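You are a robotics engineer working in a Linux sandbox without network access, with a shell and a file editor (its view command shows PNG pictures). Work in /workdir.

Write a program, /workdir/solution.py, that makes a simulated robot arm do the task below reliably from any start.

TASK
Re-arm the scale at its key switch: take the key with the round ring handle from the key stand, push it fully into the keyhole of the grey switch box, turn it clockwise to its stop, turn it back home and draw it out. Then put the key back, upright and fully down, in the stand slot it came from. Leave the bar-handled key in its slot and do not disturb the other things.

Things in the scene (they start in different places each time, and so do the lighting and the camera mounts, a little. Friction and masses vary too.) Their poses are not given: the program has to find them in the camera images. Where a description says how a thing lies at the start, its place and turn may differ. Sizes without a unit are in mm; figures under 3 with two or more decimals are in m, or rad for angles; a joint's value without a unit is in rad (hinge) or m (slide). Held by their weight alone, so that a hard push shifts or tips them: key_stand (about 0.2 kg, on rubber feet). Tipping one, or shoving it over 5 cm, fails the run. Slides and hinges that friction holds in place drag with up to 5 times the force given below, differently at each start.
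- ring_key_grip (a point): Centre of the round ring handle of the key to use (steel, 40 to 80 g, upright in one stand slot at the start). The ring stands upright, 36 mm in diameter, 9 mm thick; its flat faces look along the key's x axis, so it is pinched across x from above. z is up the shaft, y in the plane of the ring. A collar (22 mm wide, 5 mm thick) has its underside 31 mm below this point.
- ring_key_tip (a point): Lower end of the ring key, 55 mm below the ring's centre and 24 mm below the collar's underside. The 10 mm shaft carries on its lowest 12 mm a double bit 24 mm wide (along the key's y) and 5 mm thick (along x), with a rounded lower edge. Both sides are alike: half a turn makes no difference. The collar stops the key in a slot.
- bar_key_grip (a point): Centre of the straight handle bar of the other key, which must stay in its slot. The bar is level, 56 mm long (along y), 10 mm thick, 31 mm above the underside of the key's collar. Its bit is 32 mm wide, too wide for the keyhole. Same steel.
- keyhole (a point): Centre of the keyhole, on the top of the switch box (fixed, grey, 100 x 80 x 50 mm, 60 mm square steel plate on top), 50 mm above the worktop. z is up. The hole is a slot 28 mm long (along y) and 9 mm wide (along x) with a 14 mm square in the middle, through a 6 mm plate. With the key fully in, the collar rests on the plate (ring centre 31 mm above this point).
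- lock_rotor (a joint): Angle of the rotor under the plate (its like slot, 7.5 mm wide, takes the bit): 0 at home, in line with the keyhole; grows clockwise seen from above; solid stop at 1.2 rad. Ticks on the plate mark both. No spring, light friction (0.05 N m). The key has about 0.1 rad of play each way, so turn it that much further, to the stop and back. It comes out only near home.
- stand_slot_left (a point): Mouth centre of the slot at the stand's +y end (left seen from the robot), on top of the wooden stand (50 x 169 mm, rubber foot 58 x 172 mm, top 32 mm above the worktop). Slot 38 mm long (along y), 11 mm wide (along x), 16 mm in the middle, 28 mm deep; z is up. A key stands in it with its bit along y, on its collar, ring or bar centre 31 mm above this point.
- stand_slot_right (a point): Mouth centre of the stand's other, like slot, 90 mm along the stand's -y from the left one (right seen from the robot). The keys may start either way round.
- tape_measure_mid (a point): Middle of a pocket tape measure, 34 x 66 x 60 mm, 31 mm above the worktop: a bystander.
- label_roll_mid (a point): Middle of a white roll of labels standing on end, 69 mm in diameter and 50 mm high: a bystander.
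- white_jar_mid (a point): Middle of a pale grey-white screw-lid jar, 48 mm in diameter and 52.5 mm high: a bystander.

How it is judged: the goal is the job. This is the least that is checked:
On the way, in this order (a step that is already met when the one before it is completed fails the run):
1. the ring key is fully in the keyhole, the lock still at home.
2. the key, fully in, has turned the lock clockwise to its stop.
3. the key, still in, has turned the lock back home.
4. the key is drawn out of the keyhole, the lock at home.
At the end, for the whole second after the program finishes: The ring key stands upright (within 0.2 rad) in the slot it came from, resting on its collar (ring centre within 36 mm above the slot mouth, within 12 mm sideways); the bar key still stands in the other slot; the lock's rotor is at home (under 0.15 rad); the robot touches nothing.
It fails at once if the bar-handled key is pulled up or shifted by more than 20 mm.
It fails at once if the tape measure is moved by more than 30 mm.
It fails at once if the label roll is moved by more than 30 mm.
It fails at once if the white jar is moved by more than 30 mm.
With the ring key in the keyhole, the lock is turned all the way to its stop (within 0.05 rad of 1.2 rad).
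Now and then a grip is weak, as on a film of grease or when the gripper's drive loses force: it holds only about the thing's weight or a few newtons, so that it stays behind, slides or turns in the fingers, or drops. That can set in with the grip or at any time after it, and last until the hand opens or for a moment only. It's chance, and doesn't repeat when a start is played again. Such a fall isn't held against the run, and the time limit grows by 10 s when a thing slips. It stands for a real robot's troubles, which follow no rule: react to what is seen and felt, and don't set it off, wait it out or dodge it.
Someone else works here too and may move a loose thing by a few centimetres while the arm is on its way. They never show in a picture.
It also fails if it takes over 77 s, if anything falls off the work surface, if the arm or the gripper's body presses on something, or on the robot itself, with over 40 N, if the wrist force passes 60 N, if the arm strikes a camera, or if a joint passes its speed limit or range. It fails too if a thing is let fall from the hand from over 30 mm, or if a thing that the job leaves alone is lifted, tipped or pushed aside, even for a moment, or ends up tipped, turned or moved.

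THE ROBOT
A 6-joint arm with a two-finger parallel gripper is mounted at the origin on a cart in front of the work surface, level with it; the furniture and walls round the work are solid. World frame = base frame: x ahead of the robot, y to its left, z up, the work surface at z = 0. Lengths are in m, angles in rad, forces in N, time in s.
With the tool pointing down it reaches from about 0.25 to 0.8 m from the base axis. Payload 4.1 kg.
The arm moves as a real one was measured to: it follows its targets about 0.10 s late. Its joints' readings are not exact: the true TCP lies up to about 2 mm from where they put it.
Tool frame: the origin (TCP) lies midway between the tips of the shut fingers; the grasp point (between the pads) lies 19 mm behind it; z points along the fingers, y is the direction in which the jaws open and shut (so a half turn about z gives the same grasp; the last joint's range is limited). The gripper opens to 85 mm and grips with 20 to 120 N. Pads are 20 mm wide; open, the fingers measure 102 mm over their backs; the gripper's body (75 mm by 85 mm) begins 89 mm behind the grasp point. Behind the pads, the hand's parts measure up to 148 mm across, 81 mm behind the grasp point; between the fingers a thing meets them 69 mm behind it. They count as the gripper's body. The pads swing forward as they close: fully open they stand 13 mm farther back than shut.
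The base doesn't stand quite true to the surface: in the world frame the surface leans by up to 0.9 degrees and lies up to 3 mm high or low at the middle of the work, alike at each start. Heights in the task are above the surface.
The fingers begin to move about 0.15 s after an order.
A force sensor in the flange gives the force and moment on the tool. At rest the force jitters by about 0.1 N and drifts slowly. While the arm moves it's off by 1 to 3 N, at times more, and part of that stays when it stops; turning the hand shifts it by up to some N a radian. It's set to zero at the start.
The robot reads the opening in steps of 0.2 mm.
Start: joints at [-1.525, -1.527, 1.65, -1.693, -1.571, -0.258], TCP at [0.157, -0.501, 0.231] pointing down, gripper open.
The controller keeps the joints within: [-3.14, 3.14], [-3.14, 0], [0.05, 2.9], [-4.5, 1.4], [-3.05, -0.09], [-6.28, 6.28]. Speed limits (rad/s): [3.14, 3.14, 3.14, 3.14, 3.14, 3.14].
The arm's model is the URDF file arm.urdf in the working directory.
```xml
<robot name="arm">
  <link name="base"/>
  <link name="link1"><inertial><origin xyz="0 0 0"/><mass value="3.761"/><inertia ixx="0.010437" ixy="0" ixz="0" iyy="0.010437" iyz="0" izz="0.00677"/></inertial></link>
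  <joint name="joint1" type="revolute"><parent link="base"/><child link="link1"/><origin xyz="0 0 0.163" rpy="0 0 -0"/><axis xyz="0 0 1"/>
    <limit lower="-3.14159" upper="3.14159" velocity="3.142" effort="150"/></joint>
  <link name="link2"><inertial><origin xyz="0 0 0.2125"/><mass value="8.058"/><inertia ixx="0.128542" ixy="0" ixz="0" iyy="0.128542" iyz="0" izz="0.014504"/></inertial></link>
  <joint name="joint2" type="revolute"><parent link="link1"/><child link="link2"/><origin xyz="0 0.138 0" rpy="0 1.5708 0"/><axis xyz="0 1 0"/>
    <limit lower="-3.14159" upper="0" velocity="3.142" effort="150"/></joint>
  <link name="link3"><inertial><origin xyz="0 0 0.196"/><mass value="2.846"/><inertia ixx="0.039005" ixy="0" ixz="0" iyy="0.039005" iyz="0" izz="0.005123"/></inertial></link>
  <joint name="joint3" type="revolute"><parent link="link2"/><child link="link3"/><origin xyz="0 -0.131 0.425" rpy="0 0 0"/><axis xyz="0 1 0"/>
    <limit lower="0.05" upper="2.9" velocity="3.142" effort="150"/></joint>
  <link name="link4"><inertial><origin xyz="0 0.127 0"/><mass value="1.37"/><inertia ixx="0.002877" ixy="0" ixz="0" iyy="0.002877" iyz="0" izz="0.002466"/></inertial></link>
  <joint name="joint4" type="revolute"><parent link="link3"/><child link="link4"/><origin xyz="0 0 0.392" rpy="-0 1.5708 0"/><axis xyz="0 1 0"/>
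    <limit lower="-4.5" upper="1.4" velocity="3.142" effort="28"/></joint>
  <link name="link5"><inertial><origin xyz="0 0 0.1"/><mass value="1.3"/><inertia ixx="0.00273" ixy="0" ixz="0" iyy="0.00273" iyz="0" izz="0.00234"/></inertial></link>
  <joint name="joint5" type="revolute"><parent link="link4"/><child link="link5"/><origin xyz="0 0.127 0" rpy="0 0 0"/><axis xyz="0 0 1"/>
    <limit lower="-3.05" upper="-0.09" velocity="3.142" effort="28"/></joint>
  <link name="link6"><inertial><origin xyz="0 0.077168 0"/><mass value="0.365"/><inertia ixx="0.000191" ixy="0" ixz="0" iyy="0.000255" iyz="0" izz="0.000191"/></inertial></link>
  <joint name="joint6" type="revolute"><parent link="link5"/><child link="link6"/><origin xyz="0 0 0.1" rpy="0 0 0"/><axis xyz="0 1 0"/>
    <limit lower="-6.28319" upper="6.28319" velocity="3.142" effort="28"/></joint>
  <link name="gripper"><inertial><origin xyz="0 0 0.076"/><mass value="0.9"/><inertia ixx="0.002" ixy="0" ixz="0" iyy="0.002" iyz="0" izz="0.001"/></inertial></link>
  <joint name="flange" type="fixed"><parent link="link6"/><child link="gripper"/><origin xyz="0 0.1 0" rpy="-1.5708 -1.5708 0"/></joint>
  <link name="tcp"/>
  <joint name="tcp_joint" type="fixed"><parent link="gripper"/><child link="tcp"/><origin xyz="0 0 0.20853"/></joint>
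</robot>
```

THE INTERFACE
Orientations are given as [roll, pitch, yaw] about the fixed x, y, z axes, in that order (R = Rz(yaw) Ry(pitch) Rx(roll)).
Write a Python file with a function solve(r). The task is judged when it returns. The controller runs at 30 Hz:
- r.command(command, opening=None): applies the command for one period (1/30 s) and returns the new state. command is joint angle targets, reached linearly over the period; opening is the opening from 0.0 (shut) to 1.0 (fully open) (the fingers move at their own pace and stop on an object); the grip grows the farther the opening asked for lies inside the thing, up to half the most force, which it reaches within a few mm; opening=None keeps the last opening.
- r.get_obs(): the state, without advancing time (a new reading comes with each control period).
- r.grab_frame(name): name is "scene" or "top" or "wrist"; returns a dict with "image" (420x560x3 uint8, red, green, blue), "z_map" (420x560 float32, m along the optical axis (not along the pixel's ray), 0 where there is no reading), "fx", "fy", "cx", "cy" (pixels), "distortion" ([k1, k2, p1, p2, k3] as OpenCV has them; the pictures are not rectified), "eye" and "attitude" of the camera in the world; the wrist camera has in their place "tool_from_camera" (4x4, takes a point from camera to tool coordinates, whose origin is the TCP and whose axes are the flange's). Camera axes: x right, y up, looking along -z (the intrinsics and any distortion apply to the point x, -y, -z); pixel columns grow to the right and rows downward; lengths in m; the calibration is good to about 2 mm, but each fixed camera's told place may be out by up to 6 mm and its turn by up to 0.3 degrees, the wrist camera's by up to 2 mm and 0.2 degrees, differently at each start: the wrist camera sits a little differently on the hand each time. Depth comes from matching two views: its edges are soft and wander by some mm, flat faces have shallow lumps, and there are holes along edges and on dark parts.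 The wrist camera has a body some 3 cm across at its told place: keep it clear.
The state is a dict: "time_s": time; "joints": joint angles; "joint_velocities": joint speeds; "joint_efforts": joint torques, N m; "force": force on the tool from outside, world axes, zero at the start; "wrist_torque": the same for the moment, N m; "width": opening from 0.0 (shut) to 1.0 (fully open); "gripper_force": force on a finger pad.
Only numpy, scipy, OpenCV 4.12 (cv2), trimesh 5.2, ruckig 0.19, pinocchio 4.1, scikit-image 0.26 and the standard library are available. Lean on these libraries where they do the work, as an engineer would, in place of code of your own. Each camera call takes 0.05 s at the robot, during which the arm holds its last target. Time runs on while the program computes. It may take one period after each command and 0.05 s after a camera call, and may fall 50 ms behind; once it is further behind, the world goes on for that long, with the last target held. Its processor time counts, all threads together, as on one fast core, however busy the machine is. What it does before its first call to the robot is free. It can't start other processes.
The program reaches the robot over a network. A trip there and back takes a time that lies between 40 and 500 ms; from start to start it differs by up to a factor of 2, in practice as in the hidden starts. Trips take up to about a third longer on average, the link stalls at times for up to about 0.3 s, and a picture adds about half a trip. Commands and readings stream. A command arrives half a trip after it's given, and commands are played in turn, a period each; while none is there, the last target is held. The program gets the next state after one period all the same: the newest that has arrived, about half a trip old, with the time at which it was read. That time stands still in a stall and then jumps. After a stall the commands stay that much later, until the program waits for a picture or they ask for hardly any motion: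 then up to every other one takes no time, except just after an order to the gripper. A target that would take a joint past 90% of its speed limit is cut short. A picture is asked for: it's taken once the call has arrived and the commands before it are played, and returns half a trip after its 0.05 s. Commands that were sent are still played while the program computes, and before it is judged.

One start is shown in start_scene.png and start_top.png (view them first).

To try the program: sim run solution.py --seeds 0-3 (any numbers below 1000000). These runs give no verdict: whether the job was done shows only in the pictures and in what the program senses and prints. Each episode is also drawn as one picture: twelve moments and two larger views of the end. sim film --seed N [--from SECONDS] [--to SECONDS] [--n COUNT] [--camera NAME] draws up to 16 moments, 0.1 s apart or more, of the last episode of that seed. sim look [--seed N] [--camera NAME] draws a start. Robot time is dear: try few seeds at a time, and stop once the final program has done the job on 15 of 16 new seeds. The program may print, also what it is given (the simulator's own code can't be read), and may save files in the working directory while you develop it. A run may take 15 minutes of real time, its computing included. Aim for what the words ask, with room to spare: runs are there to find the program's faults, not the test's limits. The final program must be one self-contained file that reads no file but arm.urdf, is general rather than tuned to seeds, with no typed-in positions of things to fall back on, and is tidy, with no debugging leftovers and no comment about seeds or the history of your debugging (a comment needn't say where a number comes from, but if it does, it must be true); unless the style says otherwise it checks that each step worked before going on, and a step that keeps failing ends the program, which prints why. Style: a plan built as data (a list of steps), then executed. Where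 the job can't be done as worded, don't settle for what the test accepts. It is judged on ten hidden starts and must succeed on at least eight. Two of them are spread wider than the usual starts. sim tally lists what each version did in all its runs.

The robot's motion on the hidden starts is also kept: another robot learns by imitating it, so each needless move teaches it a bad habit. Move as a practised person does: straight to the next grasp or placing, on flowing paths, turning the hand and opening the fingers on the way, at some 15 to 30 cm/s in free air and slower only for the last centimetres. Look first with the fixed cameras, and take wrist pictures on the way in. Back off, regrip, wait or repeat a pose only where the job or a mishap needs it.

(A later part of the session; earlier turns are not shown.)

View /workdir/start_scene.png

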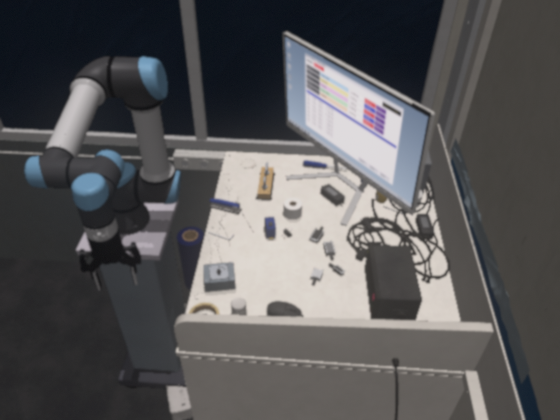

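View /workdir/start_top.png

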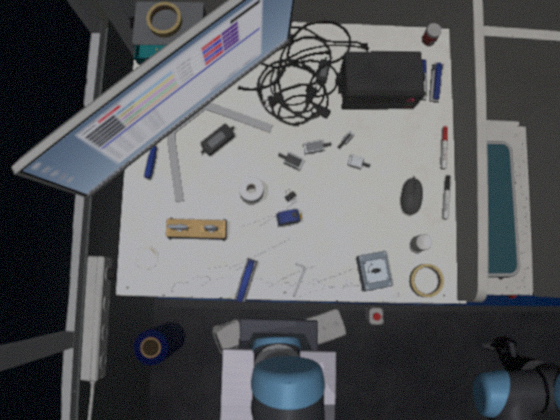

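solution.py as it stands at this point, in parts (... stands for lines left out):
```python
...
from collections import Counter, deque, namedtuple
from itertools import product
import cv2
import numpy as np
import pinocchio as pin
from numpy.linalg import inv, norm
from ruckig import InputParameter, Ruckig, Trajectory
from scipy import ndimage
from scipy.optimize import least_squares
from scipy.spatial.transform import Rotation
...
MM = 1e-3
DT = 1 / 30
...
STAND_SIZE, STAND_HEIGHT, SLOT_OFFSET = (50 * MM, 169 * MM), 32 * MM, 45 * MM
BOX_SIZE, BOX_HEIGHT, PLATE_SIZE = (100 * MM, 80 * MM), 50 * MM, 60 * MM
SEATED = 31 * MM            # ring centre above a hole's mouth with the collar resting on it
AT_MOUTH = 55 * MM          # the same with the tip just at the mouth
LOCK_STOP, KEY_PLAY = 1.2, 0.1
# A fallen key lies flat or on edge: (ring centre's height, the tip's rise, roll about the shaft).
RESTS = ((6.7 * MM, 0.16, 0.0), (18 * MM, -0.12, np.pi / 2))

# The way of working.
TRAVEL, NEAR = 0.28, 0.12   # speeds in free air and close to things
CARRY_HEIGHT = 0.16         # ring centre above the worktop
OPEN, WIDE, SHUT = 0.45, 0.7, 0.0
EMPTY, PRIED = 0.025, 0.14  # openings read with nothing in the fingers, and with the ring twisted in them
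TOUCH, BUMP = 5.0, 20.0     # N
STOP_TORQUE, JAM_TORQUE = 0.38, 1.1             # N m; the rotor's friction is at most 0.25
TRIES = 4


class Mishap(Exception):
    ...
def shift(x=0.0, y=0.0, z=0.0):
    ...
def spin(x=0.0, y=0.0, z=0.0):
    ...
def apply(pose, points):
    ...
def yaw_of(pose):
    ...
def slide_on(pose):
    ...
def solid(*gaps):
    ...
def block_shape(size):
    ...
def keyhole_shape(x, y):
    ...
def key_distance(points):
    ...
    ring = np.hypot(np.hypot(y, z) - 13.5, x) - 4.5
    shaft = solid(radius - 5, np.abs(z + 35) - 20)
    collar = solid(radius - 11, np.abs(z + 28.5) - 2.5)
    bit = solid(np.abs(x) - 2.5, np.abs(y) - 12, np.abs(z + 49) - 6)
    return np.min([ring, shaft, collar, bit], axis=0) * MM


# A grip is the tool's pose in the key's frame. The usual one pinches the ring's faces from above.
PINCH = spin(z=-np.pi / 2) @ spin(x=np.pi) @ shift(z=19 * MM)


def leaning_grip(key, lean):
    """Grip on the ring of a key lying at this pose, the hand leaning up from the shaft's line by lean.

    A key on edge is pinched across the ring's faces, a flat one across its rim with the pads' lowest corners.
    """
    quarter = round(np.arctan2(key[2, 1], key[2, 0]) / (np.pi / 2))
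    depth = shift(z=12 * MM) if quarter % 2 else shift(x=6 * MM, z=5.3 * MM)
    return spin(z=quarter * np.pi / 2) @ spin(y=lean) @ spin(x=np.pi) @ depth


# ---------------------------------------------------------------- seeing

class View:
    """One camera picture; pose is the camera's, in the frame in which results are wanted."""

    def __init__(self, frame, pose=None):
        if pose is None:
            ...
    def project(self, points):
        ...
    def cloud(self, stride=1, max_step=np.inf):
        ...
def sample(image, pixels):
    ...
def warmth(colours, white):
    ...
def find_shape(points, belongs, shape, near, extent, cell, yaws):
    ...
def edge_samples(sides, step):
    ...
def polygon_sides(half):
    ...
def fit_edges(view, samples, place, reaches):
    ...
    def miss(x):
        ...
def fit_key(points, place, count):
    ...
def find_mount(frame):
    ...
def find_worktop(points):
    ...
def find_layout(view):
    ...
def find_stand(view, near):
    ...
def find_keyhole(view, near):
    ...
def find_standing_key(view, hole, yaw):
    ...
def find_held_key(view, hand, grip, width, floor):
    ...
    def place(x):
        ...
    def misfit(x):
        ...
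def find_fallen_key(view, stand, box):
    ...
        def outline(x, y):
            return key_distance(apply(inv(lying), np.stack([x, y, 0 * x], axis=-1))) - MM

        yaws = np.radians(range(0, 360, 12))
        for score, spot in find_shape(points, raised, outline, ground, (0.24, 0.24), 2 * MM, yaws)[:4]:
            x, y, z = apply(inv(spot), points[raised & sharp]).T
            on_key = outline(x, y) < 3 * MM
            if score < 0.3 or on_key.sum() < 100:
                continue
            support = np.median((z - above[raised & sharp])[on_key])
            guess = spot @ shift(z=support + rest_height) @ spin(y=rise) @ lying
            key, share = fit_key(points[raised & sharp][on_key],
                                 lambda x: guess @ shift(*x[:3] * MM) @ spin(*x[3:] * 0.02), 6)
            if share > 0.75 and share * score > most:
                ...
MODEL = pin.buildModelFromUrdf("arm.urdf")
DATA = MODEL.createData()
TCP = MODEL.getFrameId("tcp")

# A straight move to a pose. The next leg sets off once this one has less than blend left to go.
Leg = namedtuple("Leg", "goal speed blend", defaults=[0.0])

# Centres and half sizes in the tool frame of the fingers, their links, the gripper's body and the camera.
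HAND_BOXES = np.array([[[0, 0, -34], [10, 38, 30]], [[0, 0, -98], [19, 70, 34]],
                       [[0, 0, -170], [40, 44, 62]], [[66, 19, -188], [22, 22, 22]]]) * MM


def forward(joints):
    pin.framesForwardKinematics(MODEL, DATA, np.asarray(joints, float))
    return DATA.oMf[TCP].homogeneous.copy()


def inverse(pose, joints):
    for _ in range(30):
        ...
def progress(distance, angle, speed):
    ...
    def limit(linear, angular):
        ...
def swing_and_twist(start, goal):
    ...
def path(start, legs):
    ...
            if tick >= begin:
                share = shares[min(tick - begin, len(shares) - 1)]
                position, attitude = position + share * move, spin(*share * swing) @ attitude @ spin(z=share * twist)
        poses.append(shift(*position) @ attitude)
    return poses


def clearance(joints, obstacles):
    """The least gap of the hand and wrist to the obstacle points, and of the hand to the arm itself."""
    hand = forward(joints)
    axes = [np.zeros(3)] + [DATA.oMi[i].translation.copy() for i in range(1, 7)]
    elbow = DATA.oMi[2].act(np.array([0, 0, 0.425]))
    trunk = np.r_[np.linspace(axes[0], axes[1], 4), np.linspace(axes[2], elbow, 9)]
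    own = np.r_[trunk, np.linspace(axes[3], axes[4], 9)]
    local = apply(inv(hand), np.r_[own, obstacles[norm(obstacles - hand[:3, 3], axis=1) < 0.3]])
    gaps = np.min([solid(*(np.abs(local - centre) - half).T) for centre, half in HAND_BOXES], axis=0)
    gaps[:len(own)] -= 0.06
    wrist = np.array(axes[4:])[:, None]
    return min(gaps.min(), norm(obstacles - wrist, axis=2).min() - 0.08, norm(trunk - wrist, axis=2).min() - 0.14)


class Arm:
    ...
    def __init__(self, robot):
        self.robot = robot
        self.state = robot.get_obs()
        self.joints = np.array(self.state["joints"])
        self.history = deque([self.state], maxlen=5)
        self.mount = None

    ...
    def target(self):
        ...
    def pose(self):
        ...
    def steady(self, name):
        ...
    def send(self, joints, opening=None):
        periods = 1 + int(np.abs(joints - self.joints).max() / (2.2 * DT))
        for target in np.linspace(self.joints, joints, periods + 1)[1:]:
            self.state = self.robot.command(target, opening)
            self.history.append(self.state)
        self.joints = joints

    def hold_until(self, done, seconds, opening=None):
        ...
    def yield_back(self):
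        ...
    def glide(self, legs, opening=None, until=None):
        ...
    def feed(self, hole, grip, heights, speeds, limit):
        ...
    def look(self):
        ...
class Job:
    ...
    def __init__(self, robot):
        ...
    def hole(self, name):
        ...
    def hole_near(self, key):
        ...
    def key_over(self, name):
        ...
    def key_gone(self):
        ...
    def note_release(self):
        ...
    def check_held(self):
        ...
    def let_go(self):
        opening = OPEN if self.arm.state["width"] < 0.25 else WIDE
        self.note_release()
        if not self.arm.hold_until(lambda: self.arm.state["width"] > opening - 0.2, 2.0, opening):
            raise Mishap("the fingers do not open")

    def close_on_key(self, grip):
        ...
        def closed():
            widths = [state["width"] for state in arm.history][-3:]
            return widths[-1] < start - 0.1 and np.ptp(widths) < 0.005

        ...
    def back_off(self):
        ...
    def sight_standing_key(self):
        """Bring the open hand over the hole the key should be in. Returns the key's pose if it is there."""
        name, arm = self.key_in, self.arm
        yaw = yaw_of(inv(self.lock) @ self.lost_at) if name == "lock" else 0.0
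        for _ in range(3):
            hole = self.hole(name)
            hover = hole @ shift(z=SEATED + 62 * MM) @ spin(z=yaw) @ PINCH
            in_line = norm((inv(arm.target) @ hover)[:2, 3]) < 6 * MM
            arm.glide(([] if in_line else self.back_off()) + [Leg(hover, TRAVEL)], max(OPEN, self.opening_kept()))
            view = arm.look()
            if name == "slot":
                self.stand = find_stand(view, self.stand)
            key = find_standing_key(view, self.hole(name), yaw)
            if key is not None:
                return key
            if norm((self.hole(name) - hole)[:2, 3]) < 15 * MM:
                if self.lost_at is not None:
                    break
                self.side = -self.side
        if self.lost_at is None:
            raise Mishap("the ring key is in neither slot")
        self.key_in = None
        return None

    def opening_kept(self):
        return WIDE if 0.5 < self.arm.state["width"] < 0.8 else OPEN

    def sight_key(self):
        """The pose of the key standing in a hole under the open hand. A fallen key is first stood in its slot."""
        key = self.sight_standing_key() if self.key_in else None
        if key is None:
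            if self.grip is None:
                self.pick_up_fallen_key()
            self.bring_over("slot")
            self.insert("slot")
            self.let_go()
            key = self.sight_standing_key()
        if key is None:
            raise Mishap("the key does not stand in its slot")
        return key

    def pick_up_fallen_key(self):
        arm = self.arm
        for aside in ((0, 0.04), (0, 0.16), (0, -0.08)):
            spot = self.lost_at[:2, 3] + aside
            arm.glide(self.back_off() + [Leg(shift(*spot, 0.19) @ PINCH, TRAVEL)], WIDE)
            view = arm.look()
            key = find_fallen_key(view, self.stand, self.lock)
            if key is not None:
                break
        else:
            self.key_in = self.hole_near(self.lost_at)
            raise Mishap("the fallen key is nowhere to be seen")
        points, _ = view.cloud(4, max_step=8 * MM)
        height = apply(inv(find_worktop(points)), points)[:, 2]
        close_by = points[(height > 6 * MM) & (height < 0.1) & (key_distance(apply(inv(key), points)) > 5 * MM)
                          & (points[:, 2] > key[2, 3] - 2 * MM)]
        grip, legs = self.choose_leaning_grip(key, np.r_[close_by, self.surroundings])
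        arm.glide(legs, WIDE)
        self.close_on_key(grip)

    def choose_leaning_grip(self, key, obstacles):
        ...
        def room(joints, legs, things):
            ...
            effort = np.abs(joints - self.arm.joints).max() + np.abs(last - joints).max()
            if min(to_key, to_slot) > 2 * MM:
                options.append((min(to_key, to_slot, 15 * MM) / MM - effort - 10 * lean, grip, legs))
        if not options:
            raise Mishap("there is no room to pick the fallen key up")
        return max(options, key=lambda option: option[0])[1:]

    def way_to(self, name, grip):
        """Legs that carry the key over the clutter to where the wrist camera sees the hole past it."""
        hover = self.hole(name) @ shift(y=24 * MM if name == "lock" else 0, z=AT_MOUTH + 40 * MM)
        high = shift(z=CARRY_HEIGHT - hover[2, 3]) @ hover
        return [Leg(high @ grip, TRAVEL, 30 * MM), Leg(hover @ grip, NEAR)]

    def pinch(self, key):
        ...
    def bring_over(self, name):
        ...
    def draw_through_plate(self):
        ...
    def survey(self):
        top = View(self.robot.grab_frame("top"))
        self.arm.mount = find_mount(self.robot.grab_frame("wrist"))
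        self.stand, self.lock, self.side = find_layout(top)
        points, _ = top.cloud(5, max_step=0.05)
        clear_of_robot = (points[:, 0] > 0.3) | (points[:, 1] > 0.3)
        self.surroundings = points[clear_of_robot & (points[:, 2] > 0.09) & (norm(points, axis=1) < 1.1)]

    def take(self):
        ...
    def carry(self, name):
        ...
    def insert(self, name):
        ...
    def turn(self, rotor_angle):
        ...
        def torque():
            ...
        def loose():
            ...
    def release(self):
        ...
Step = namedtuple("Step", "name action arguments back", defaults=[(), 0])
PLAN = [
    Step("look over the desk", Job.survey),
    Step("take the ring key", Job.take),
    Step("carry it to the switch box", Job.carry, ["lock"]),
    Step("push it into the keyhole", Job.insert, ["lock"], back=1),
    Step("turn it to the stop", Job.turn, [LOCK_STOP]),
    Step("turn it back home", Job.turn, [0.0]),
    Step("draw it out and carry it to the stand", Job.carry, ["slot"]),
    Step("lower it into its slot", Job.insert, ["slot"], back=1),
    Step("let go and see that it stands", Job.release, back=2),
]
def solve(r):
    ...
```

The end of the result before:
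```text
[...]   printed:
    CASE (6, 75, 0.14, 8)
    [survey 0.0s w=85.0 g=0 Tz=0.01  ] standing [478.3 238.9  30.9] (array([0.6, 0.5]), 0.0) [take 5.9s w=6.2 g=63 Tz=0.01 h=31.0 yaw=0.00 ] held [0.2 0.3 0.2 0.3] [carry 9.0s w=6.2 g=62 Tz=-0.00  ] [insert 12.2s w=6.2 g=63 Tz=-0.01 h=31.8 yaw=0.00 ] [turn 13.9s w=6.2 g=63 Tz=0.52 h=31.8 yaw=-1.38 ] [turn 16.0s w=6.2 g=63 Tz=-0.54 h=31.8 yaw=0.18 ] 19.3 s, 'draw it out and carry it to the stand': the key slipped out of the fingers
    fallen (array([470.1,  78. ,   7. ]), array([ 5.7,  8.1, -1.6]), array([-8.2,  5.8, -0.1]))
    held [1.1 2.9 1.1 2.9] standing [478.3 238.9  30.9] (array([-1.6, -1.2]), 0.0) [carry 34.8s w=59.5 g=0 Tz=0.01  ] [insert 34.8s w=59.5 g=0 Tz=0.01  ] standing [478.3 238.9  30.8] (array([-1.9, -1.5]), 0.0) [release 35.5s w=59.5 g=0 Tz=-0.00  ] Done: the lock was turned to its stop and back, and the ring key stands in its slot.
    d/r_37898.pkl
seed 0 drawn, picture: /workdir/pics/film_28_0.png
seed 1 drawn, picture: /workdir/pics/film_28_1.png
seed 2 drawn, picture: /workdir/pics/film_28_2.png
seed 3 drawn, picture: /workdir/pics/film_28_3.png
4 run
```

```bash
cd /workdir; export OMP_NUM_THREADS=1 OPENBLAS_NUM_THREADS=1; i=0; for n in 37746 37719 36379 37898; do cp d/r_$n.pkl d/drop$i.pkl; i=$((i+1)); done
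cat > t11.py <<'E'
from solution import *
import solution as S,pickle
np.set_printoptions(precision=2,suppress=True)
ims=[]
def detail(joints,obstacles):
    hand = forward(joints)
    axes = [np.zeros(3)] + [DATA.oMi[i].translation.copy() for i in range(1, 7)]
    elbow = DATA.oMi[2].act(np.array([0, 0, 0.425]))
    trunk = np.r_[np.linspace(axes[0], axes[1], 4), np.linspace(axes[2], elbow, 9)]
    own = np.r_[trunk, np.linspace(axes[3], axes[4], 9)]
    g=lambda P:[solid(*(np.abs(apply(inv(hand),P) - c) - h).T).min() for c,h in HAND_BOXES]
    wrist = np.array(axes[4:])[:, None]
    return g(obstacles)+[min(g(own))-.06,norm(obstacles - wrist, axis=2).min() - 0.08, norm(trunk - wrist, axis=2).min() - 0.14]
for i in range(4):
    p=pickle.load(open(f'd/drop{i}.pkl','rb'))['pics'];ims.append(p[3 if i<3 else 4][1]['image'][...,::-1]);k=3 if i<3 else 4
    class R:
        n=0
        def get_obs(s):return p[k][2]
        def grab_frame(s,n): s.n+=1;return p[s.n-1 if s.n<3 else k][1]
    j=Job(R());j.survey();j.stand=find_stand(View(p[2][1],forward(p[2][2]['joints'])@j.arm.mount),j.stand);j.lost_at=j.stand;j.arm.glide=lambda *a:0;j.arm.send=lambda *a:0
    def ch(key,obs):
        print(i,key[:3,3])
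        for lean,flip in product((.85,1.05,1.25,1.45),(0,np.pi)):
            hand=key@leaning_grip(key,lean)@spin(z=flip);q=j.arm.joints;o=f'{lean} {flip:.0f} '
            def run(q,legs,obs):
                D=[]
                for P in path(forward(q),legs)[::-1][::8][::-1]: q=inverse(P,q);D.append(detail(q,obs))
                return q,str((np.min(D,0)*1e3).astype(int))
            try:
                q,d=run(q,[Leg(shift(z=.11)@hand,.28),Leg(hand,.1)],obs);o+=d
                for ht in(0,np.pi):
                    g=spin(z=ht)@inv(key)@hand
                    try:o+=run(q,[Leg(shift(z=.11)@hand,.28)]+j.way_to('slot',g)+[Leg(j.hole('slot')@shift(z=SEATED)@g,.28)],j.surroundings)[1]
                    except Mishap:o+=' IK'
            except Mishap:o+='IK'
            print(o)
        raise Mishap()
    j.choose_leaning_grip=ch
    try:j.pick_up_fallen_key()
    except Mishap:pass
cv2.imwrite('a.png',cv2.resize(np.vstack([np.hstack(ims[:2]),np.hstack(ims[2:])]),None,fx=1.4,fy=1.4))
E
python3 t11.py; sim film --seed 3 --from 20 --to 36 --n 16
```

View /workdir/a.png

```text
0 [0.43 0.01 0.02]
0.85 0 [ -8  -6  37 104  68 161 183][204 141 117 119  23  62 183][222 215 243 329 104 263 183]
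0.85 3 [ -8  -6  37 111  65 161 183][203 139 116 183  -7  61 183][222 215 243 246 104 263 183]
1.05 0 [ -8  -5  39 108  66 163 182][203 137 114 118  17  33 182][222 220 253 326  93 301 182]
1.05 3 [ -8  -5  39 109  65 163 182][202 135 112 169 -15  33 182][222 220 253 263  93 301 182]
1.25 0 [ -6  -2  41 111  65 166 183][202 136 111 121   6  11 185][223 225 263 319  79 321 186]
1.25 3 [ -6  -2  41 109  67 166 183][201 134 113 161 -17  10 183][223 225 263 282  79 321 186]
1.45 0 [ -4   1  45 113  65 169 187][203 136 107 126  -4  -4 190][224 229 271 307  66 291 189]
1.45 3 [ -4   1  45 111  63 169 187][202 134 112 156 -18  -4 187][224 229 271 299  63 291 189]
1 [0.57 0.15 0.  ]
0.85 0 [  1  40  46 123  -6 -39 243][175 107  46 123  -6 -39  97][167  96  44  81  -6 -58 252]
0.85 3 [  1  40  46  37  29 -39 243][175 107  46  38  25 -39  97][167  96  36  30  28 -58 252]
1.05 0 [ -1  31  66 135   3  -4 243][180 120  66 150   3  -4  91][168  97  46  78   3 -53 252]
1.05 3 [ -1  31  66  51  37  -4 243][180 120  66  51  26  -4  91][167  97  38  42  35 -53 252]
1.25 0 [ -3  24  68 130  15  34 243][188 138  90 183  14  34  71][169  98  43  82  15 -56 252]
1.25 3 [ -3  24  68  70  46  34 243][188 138  90  70  14  34  71][168  98  34  58  44 -56 252]
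1.45 0 [ -5  19  63 126  30  81 243] IK[169  99  42  88  30 -63 248]
1.45 3 [ -5  19  63  92  55  81 243] IK[170 101  34  66  48 -62 247]
2 [0.51 0.11 0.  ]
0.85 0 [ -7 -12  10  97  58 114 236][229 224 243 244  41 169 104][199 142 103 136  86  33 252]
0.85 3 [ -7 -12  10  40  61 114 237][229 224 243 247  41 169 104][198 141 103 144  85  32 252]
1.05 0 [ -5  -4  16 111  58 144 236][229 230 240 243  29 203 100][198 138  98 134  84  21 252]
1.05 3 [ -5  -4  16  69  58 144 236][229 230 240 265  29 203 100][197 137  96 129  84  20 252]
1.25 0 [  0   1  26 119  59 154 237][230 228 240 245   7 202  88][197 135  95 139  80  12 246]
1.25 3 [  0   1  26  80  58 154 236][230 228 240 285   7 202  88][196 135  95 116  80  11 246]
1.45 0 [  7   7  40 125  58 167 234] IK[198 137  96 148  76   6 234]
1.45 3 [  7   7  40  91  60 167 234] IK[198 136  97 108  76   5 234]
3 [0.47 0.08 0.01]
0.85 0 [  7  20  18 118  13  41 221][209 202 148 222  13  41 109][176 112  72  91  13  -4 252]
0.85 3 [  7  20  18  71  33  41 219][209 202 148 135  27  41 109][177 112  71 115  33  -5 252]
1.05 0 [  7  24  39 139  16  82 221][209 209 171 255  16  82 104][175 107  58  91  16 -16 247]
1.05 3 [  7  24  39  81  40  82 219][209 209 171 152  27  82 104][175 107  58  99  40 -15 248]
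1.25 0 [  7  19  58 131  25 128 219][209 215 202 294  14 128  85][176 106  57 100  25 -29 236]
1.25 3 [  7  19  58  99  48 128 219][209 215 202 174  14 128  85][176 107  53  86  47 -28 236]
1.45 0 [  7  13  57 126  39 181 217] IK[177 108  56 111  39 -31 219]
1.45 3 [  7  13  57 111  55 181 217] IK[177 108  56  76  54 -30 218]
picture: /workdir/pics/part_0_3.png
```

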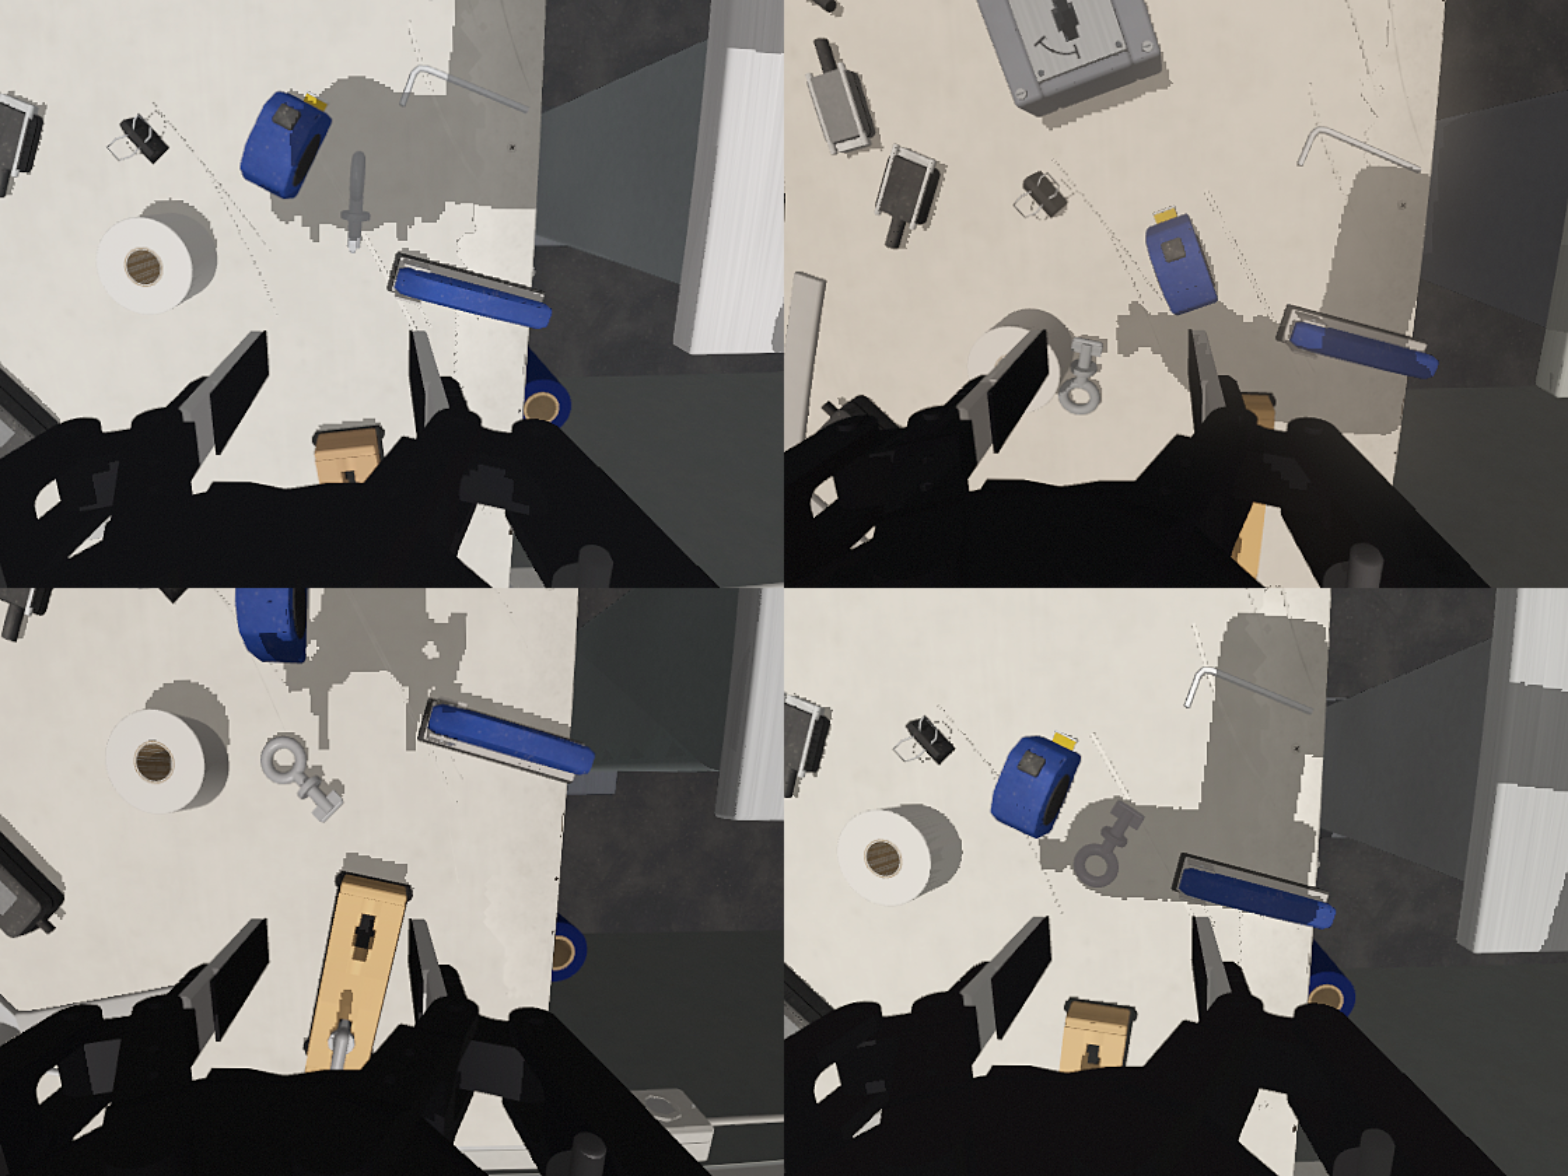

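```bash
cd /workdir; export OMP_NUM_THREADS=1 OPENBLAS_NUM_THREADS=1; python3 - <<'E'
s=open('solution.py').read()
def rep(a,b):
    global s
    assert s.count(a)==1,a
    s=s.replace(a,b)
def between(a,b,new):
    global s
    i=s.index(a);j=s.index(b,i);s=s[:i]+new+s[j:]
between("def leaning_grip","# ---------------------------------------------------------------- seeing",'''def leaning_grips(key):
    """The opening needed, and the grips possible, on the ring of a key lying at this pose.

    A key on edge is pinched across the ring's faces, a flat one across its rim with the pads' lowest corners.
    The hand leans between the vertical and the shaft's line, so that it can also set the key down upright.
    """
    quarter = round(np.arctan2(key[2, 1], key[2, 0]) / (np.pi / 2))
    if quarter % 2:
        opening, swivels, depth = NARROW, [0.0], shift(z=12 * MM)
    else:
        opening, swivels, depth = WIDE, [0.0, -0.5, 0.5], shift(x=6 * MM, z=5.3 * MM)
    return opening, [spin(z=quarter * np.pi / 2) @ spin(x=swivel) @ spin(y=lean) @ spin(x=np.pi) @ depth @ spin(z=flip)
                     for swivel, lean, flip in product(swivels, (0.85, 1.05, 1.25, 1.4), (0, np.pi))]


''')
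rep("OPEN, WIDE, SHUT = 0.45, 0.7, 0.0","SHUT, NARROW, OPEN, WIDE = 0.0, 0.26, 0.45, 0.56")
between("# Centres and half sizes","\ndef forward","")
rep('''def clearance(joints, obstacles):''','''def hand_boxes(opening):
    """Centres and half sizes in the tool frame of the fingers, their links, the gripper's body and the camera."""
    jaw = 42.5 * opening
    return np.array([[[0, 0, -32], [10, jaw + 8.5, 30]], [[0, 0, -74], [18, jaw + 28, 12]],
                     [[0, 0, -108], [19, 63 + 11 * opening, 22]], [[0, 0, -170], [40, 44, 62]],
                     [[66, 19, -188], [22, 22, 22]]]) * MM


def clearance(joints, opening, obstacles):''')
rep("in HAND_BOXES]","in hand_boxes(opening)]")
between("        close_by = points[","    def way_to",'''        things = (height > 8 * MM) & (height < 0.1) & (points[:, 2] > key[2, 3] - 12 * MM)
        legs, opening, grip = self.choose_leaning_grip(key, points[things & (key_distance(apply(inv(key), points)) > 5 * MM)])
        arm.glide(legs, opening)
        self.close_on_key(grip)

    def choose_leaning_grip(self, key, close_by):
        """The way, opening and grip that leave room to pick the lying key up and to stand it in its slot."""
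        def room(joints, legs, obstacles):
            least = 15 * MM
            for pose in path(forward(joints), legs)[::-8][::-1]:
                try:
                    joints = inverse(pose, joints)
                except Mishap:
                    return -np.inf, joints
                least = min(least, clearance(joints, opening, obstacles))
            return least, joints

        opening, grips = leaning_grips(key)
        around_key = np.r_[close_by, self.surroundings[self.surroundings[:, 2] > 0.1]]
        seated = self.hole("slot") @ shift(z=SEATED)
        options = []
        for hand in key @ grips:
            above = Leg(shift(z=0.11) @ hand, TRAVEL)
            legs = [above, Leg(shift(z=10 * MM) @ hand, NEAR, 3 * MM), Leg(hand, 0.02)]
            to_key, at_key = room(self.arm.joints, legs, around_key)
            for half_turn in (0, np.pi) if to_key > 0 else ():
                grip = spin(z=half_turn) @ inv(key) @ hand
                onward = [above, *self.way_to("slot", grip), Leg(seated @ grip, TRAVEL)]
                to_slot, at_slot = room(at_key, onward, self.surroundings)
                effort = np.abs(at_key - self.arm.joints).max() + np.abs(at_slot - at_key).max()
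                if to_slot > 0:
                    options.append((min(to_key, to_slot) / MM - effort - 10 * grip[2, 2], legs, opening, grip))
        if not options:
            raise Mishap("there is no room to pick the fallen key up")
        return max(options, key=lambda option: option[0])[1:]

''')
rep("(points[:, 2] > key[2, 3] - 12 * MM)","(points[:, 2] > key[2, 3] - (2 + 10 * abs(key[2, 1])) * MM)")
between("        points, _ = top.cloud(5","    def take",'''        points, _ = top.cloud(4, max_step=0.05)
        not_robot = (points[:, 0] > 0.3) | (points[:, 1] > 0.3)
        x, y, z = apply(inv(self.hole("slot")), points).T
        self.surroundings = points[not_robot & (z > 15 * MM) & (np.hypot(x, y) > 0.05) & (norm(points, axis=1) < 1.1)]

''')
rep('''            if share > 0.75 and share * score > most:''','''            core = apply(key, KEY_CORE)
            behind = sample(view.depth, np.round(view.project(core))) - apply(inv(view.pose), core)[:, 2]
            if share > 0.7 and np.mean(behind > 2 * MM) < 0.15 and share * score > most:''')
rep('''# A grip is the tool's''','''# Points in the middle of the ring's and the shaft's steel: no camera can see past them.
KEY_CORE = np.array([(0, 13.5 * np.sin(a), 13.5 * np.cos(a)) for a in np.radians(range(0, 360, 30))]
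                    + [(0, 0, z) for z in range(-52, -18, 4)]) * MM

# A grip is the tool's''')
rep(", max(OPEN, self.opening_kept()))",", OPEN if self.lost_at is None or arm.state[\"width\"] < OPEN - 0.2 else None)")
between("    def opening_kept","    def sight_key","")
rep('''        opening = OPEN if self.arm.state["width"] < 0.25 else WIDE
        self.note_release()
        if not self.arm.hold_until(lambda: self.arm.state["width"] > opening - 0.2, 2.0, opening):''','''        held = self.arm.state["width"]
        self.note_release()
        if not self.arm.hold_until(lambda: self.arm.state["width"] > held + 0.1, 2.0, max(OPEN, held + 0.16)):''')
rep('''            arm.glide(([] if in_line else self.back_off()) + [Leg(hover, TRAVEL)], OPEN if self.lost_at is None or arm.state["width"] < OPEN - 0.2 else None)''',
'''            arm.glide(([] if in_line else self.back_off()) + [Leg(hover, TRAVEL)], max(OPEN, arm.opening))''')
rep("        self.mount = None\n","        self.opening = SHUT     # the last one ordered\n        self.mount = None\n")
rep("        periods = 1 +","        self.opening = self.opening if opening is None else opening\n        periods = 1 +")
rep("start - 0.1 and","start - 0.06 and")
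rep("for aside in ((0, 0.04), (0, 0.16), (0, -0.08))","for aside in ((0, 0.08), (0, 0.2), (0, -0.06))")
rep("            spot = self.lost_at[:2, 3] + aside\n","            spot = self.lost_at[:2, 3] + aside\n            spot[1] = min(spot[1], self.stand[1, 3] + 0.09)\n")
open('solution.py','w').write(s)
E
cat > t12.py <<'E'
from solution import *
import solution as S,pickle,sys,time
np.set_printoptions(precision=2,suppress=True)
_f=S.fit_key
def fk(P,pl,n):
    r=_f(P,pl,n)
    if n==6:print(f'({r[0][0,3]*1e3:.0f},{r[0][1,3]*1e3:.0f} n{len(P)} sc{sys._getframe(1).f_locals["score"]:.2f} sh{r[1]:.2f})',end='')
    return r
S.fit_key=fk
for i in range(4):
    p=pickle.load(open(f'd/drop{i}.pkl','rb'))['pics']
    for k in ((3,4,5) if i==0 else (3,) if i<3 else (4,)):
        class R:
            n=0
            def get_obs(s):return p[k][2]
            def grab_frame(s,n): s.n+=1;return p[s.n-1 if s.n<3 else k][1]
        j=Job(R());j.survey();j.stand=find_stand(View(p[2][1],forward(p[2][2]['joints'])@j.arm.mount),j.stand);j.lost_at=j.stand;j.arm.glide=lambda *a:0;j.arm.send=lambda *a:0
        j.close_on_key=lambda g:print('\n grip',g[:3,2]);t=time.process_time()
        try:j.pick_up_fallen_key()
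        except Mishap as m:print(m)
        print(i,k,time.process_time()-t,len(j.surroundings))
E
python3 t12.py
```

View /workdir/pics/part_0_3.png

```text
(442,51 n379 sc0.40 sh0.68)(430,12 n352 sc0.40 sh0.93)(430,12 n388 sc0.40 sh0.93)(425,54 n337 sc0.39 sh0.66)(437,65 n328 sc0.81 sh0.78)(437,66 n322 sc0.77 sh0.80)(430,12 n339 sc0.77 sh0.93)(431,-24 n199 sc0.74 sh0.56)there is no room to pick the fallen key up
0 3 0.982974026 2691
(442,49 n408 sc0.40 sh0.67)(432,52 n385 sc0.39 sh0.61)(431,12 n378 sc0.39 sh0.94)(391,87 n1397 sc0.39 sh0.56)(436,64 n353 sc0.81 sh0.78)(436,64 n353 sc0.76 sh0.78)(431,12 n358 sc0.76 sh0.94)(431,11 n345 sc0.74 sh0.94)
 grip [ 0.    0.95 -0.32]
0 4 1.0657342660000002 2691
(435,50 n388 sc0.40 sh0.64)(449,52 n404 sc0.40 sh0.57)(391,86 n1461 sc0.39 sh0.53)(430,12 n365 sc0.39 sh0.92)(438,66 n346 sc0.77 sh0.78)(438,66 n336 sc0.75 sh0.81)(571,5 n399 sc0.74 sh0.69)(436,-14 n287 sc0.74 sh0.67)there is no room to pick the fallen key up
0 5 0.9872704169999995 2691
(574,146 n791 sc0.61 sh0.83)(574,146 n722 sc0.61 sh0.91)(574,146 n635 sc0.42 sh0.91)(574,146 n719 sc0.42 sh0.72)there is no room to pick the fallen key up
1 3 1.4387085869999998 2638
(512,114 n1077 sc0.83 sh0.90)(512,114 n1028 sc0.60 sh0.90)(512,114 n1075 sc0.60 sh0.90)(512,114 n924 sc0.45 sh0.65)(509,111 n577 sc0.65 sh0.71)(495,152 n492 sc0.64 sh0.54)(460,169 n328 sc0.63 sh0.76)
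 grip [-0.99  0.08 -0.15]
2 3 1.6353025519999989 2581
(470,78 n983 sc0.74 sh0.93)(470,78 n982 sc0.72 sh0.93)(470,78 n896 sc0.53 sh0.93)(470,78 n864 sc0.50 sh0.94)(574,6 n303 sc0.72 sh0.75)(616,-49 n305 sc0.69 sh0.78)(619,-47 n312 sc0.68 sh0.76)
 grip [ 0.75  0.   -0.66]
3 4 2.240079999999999 2823
```

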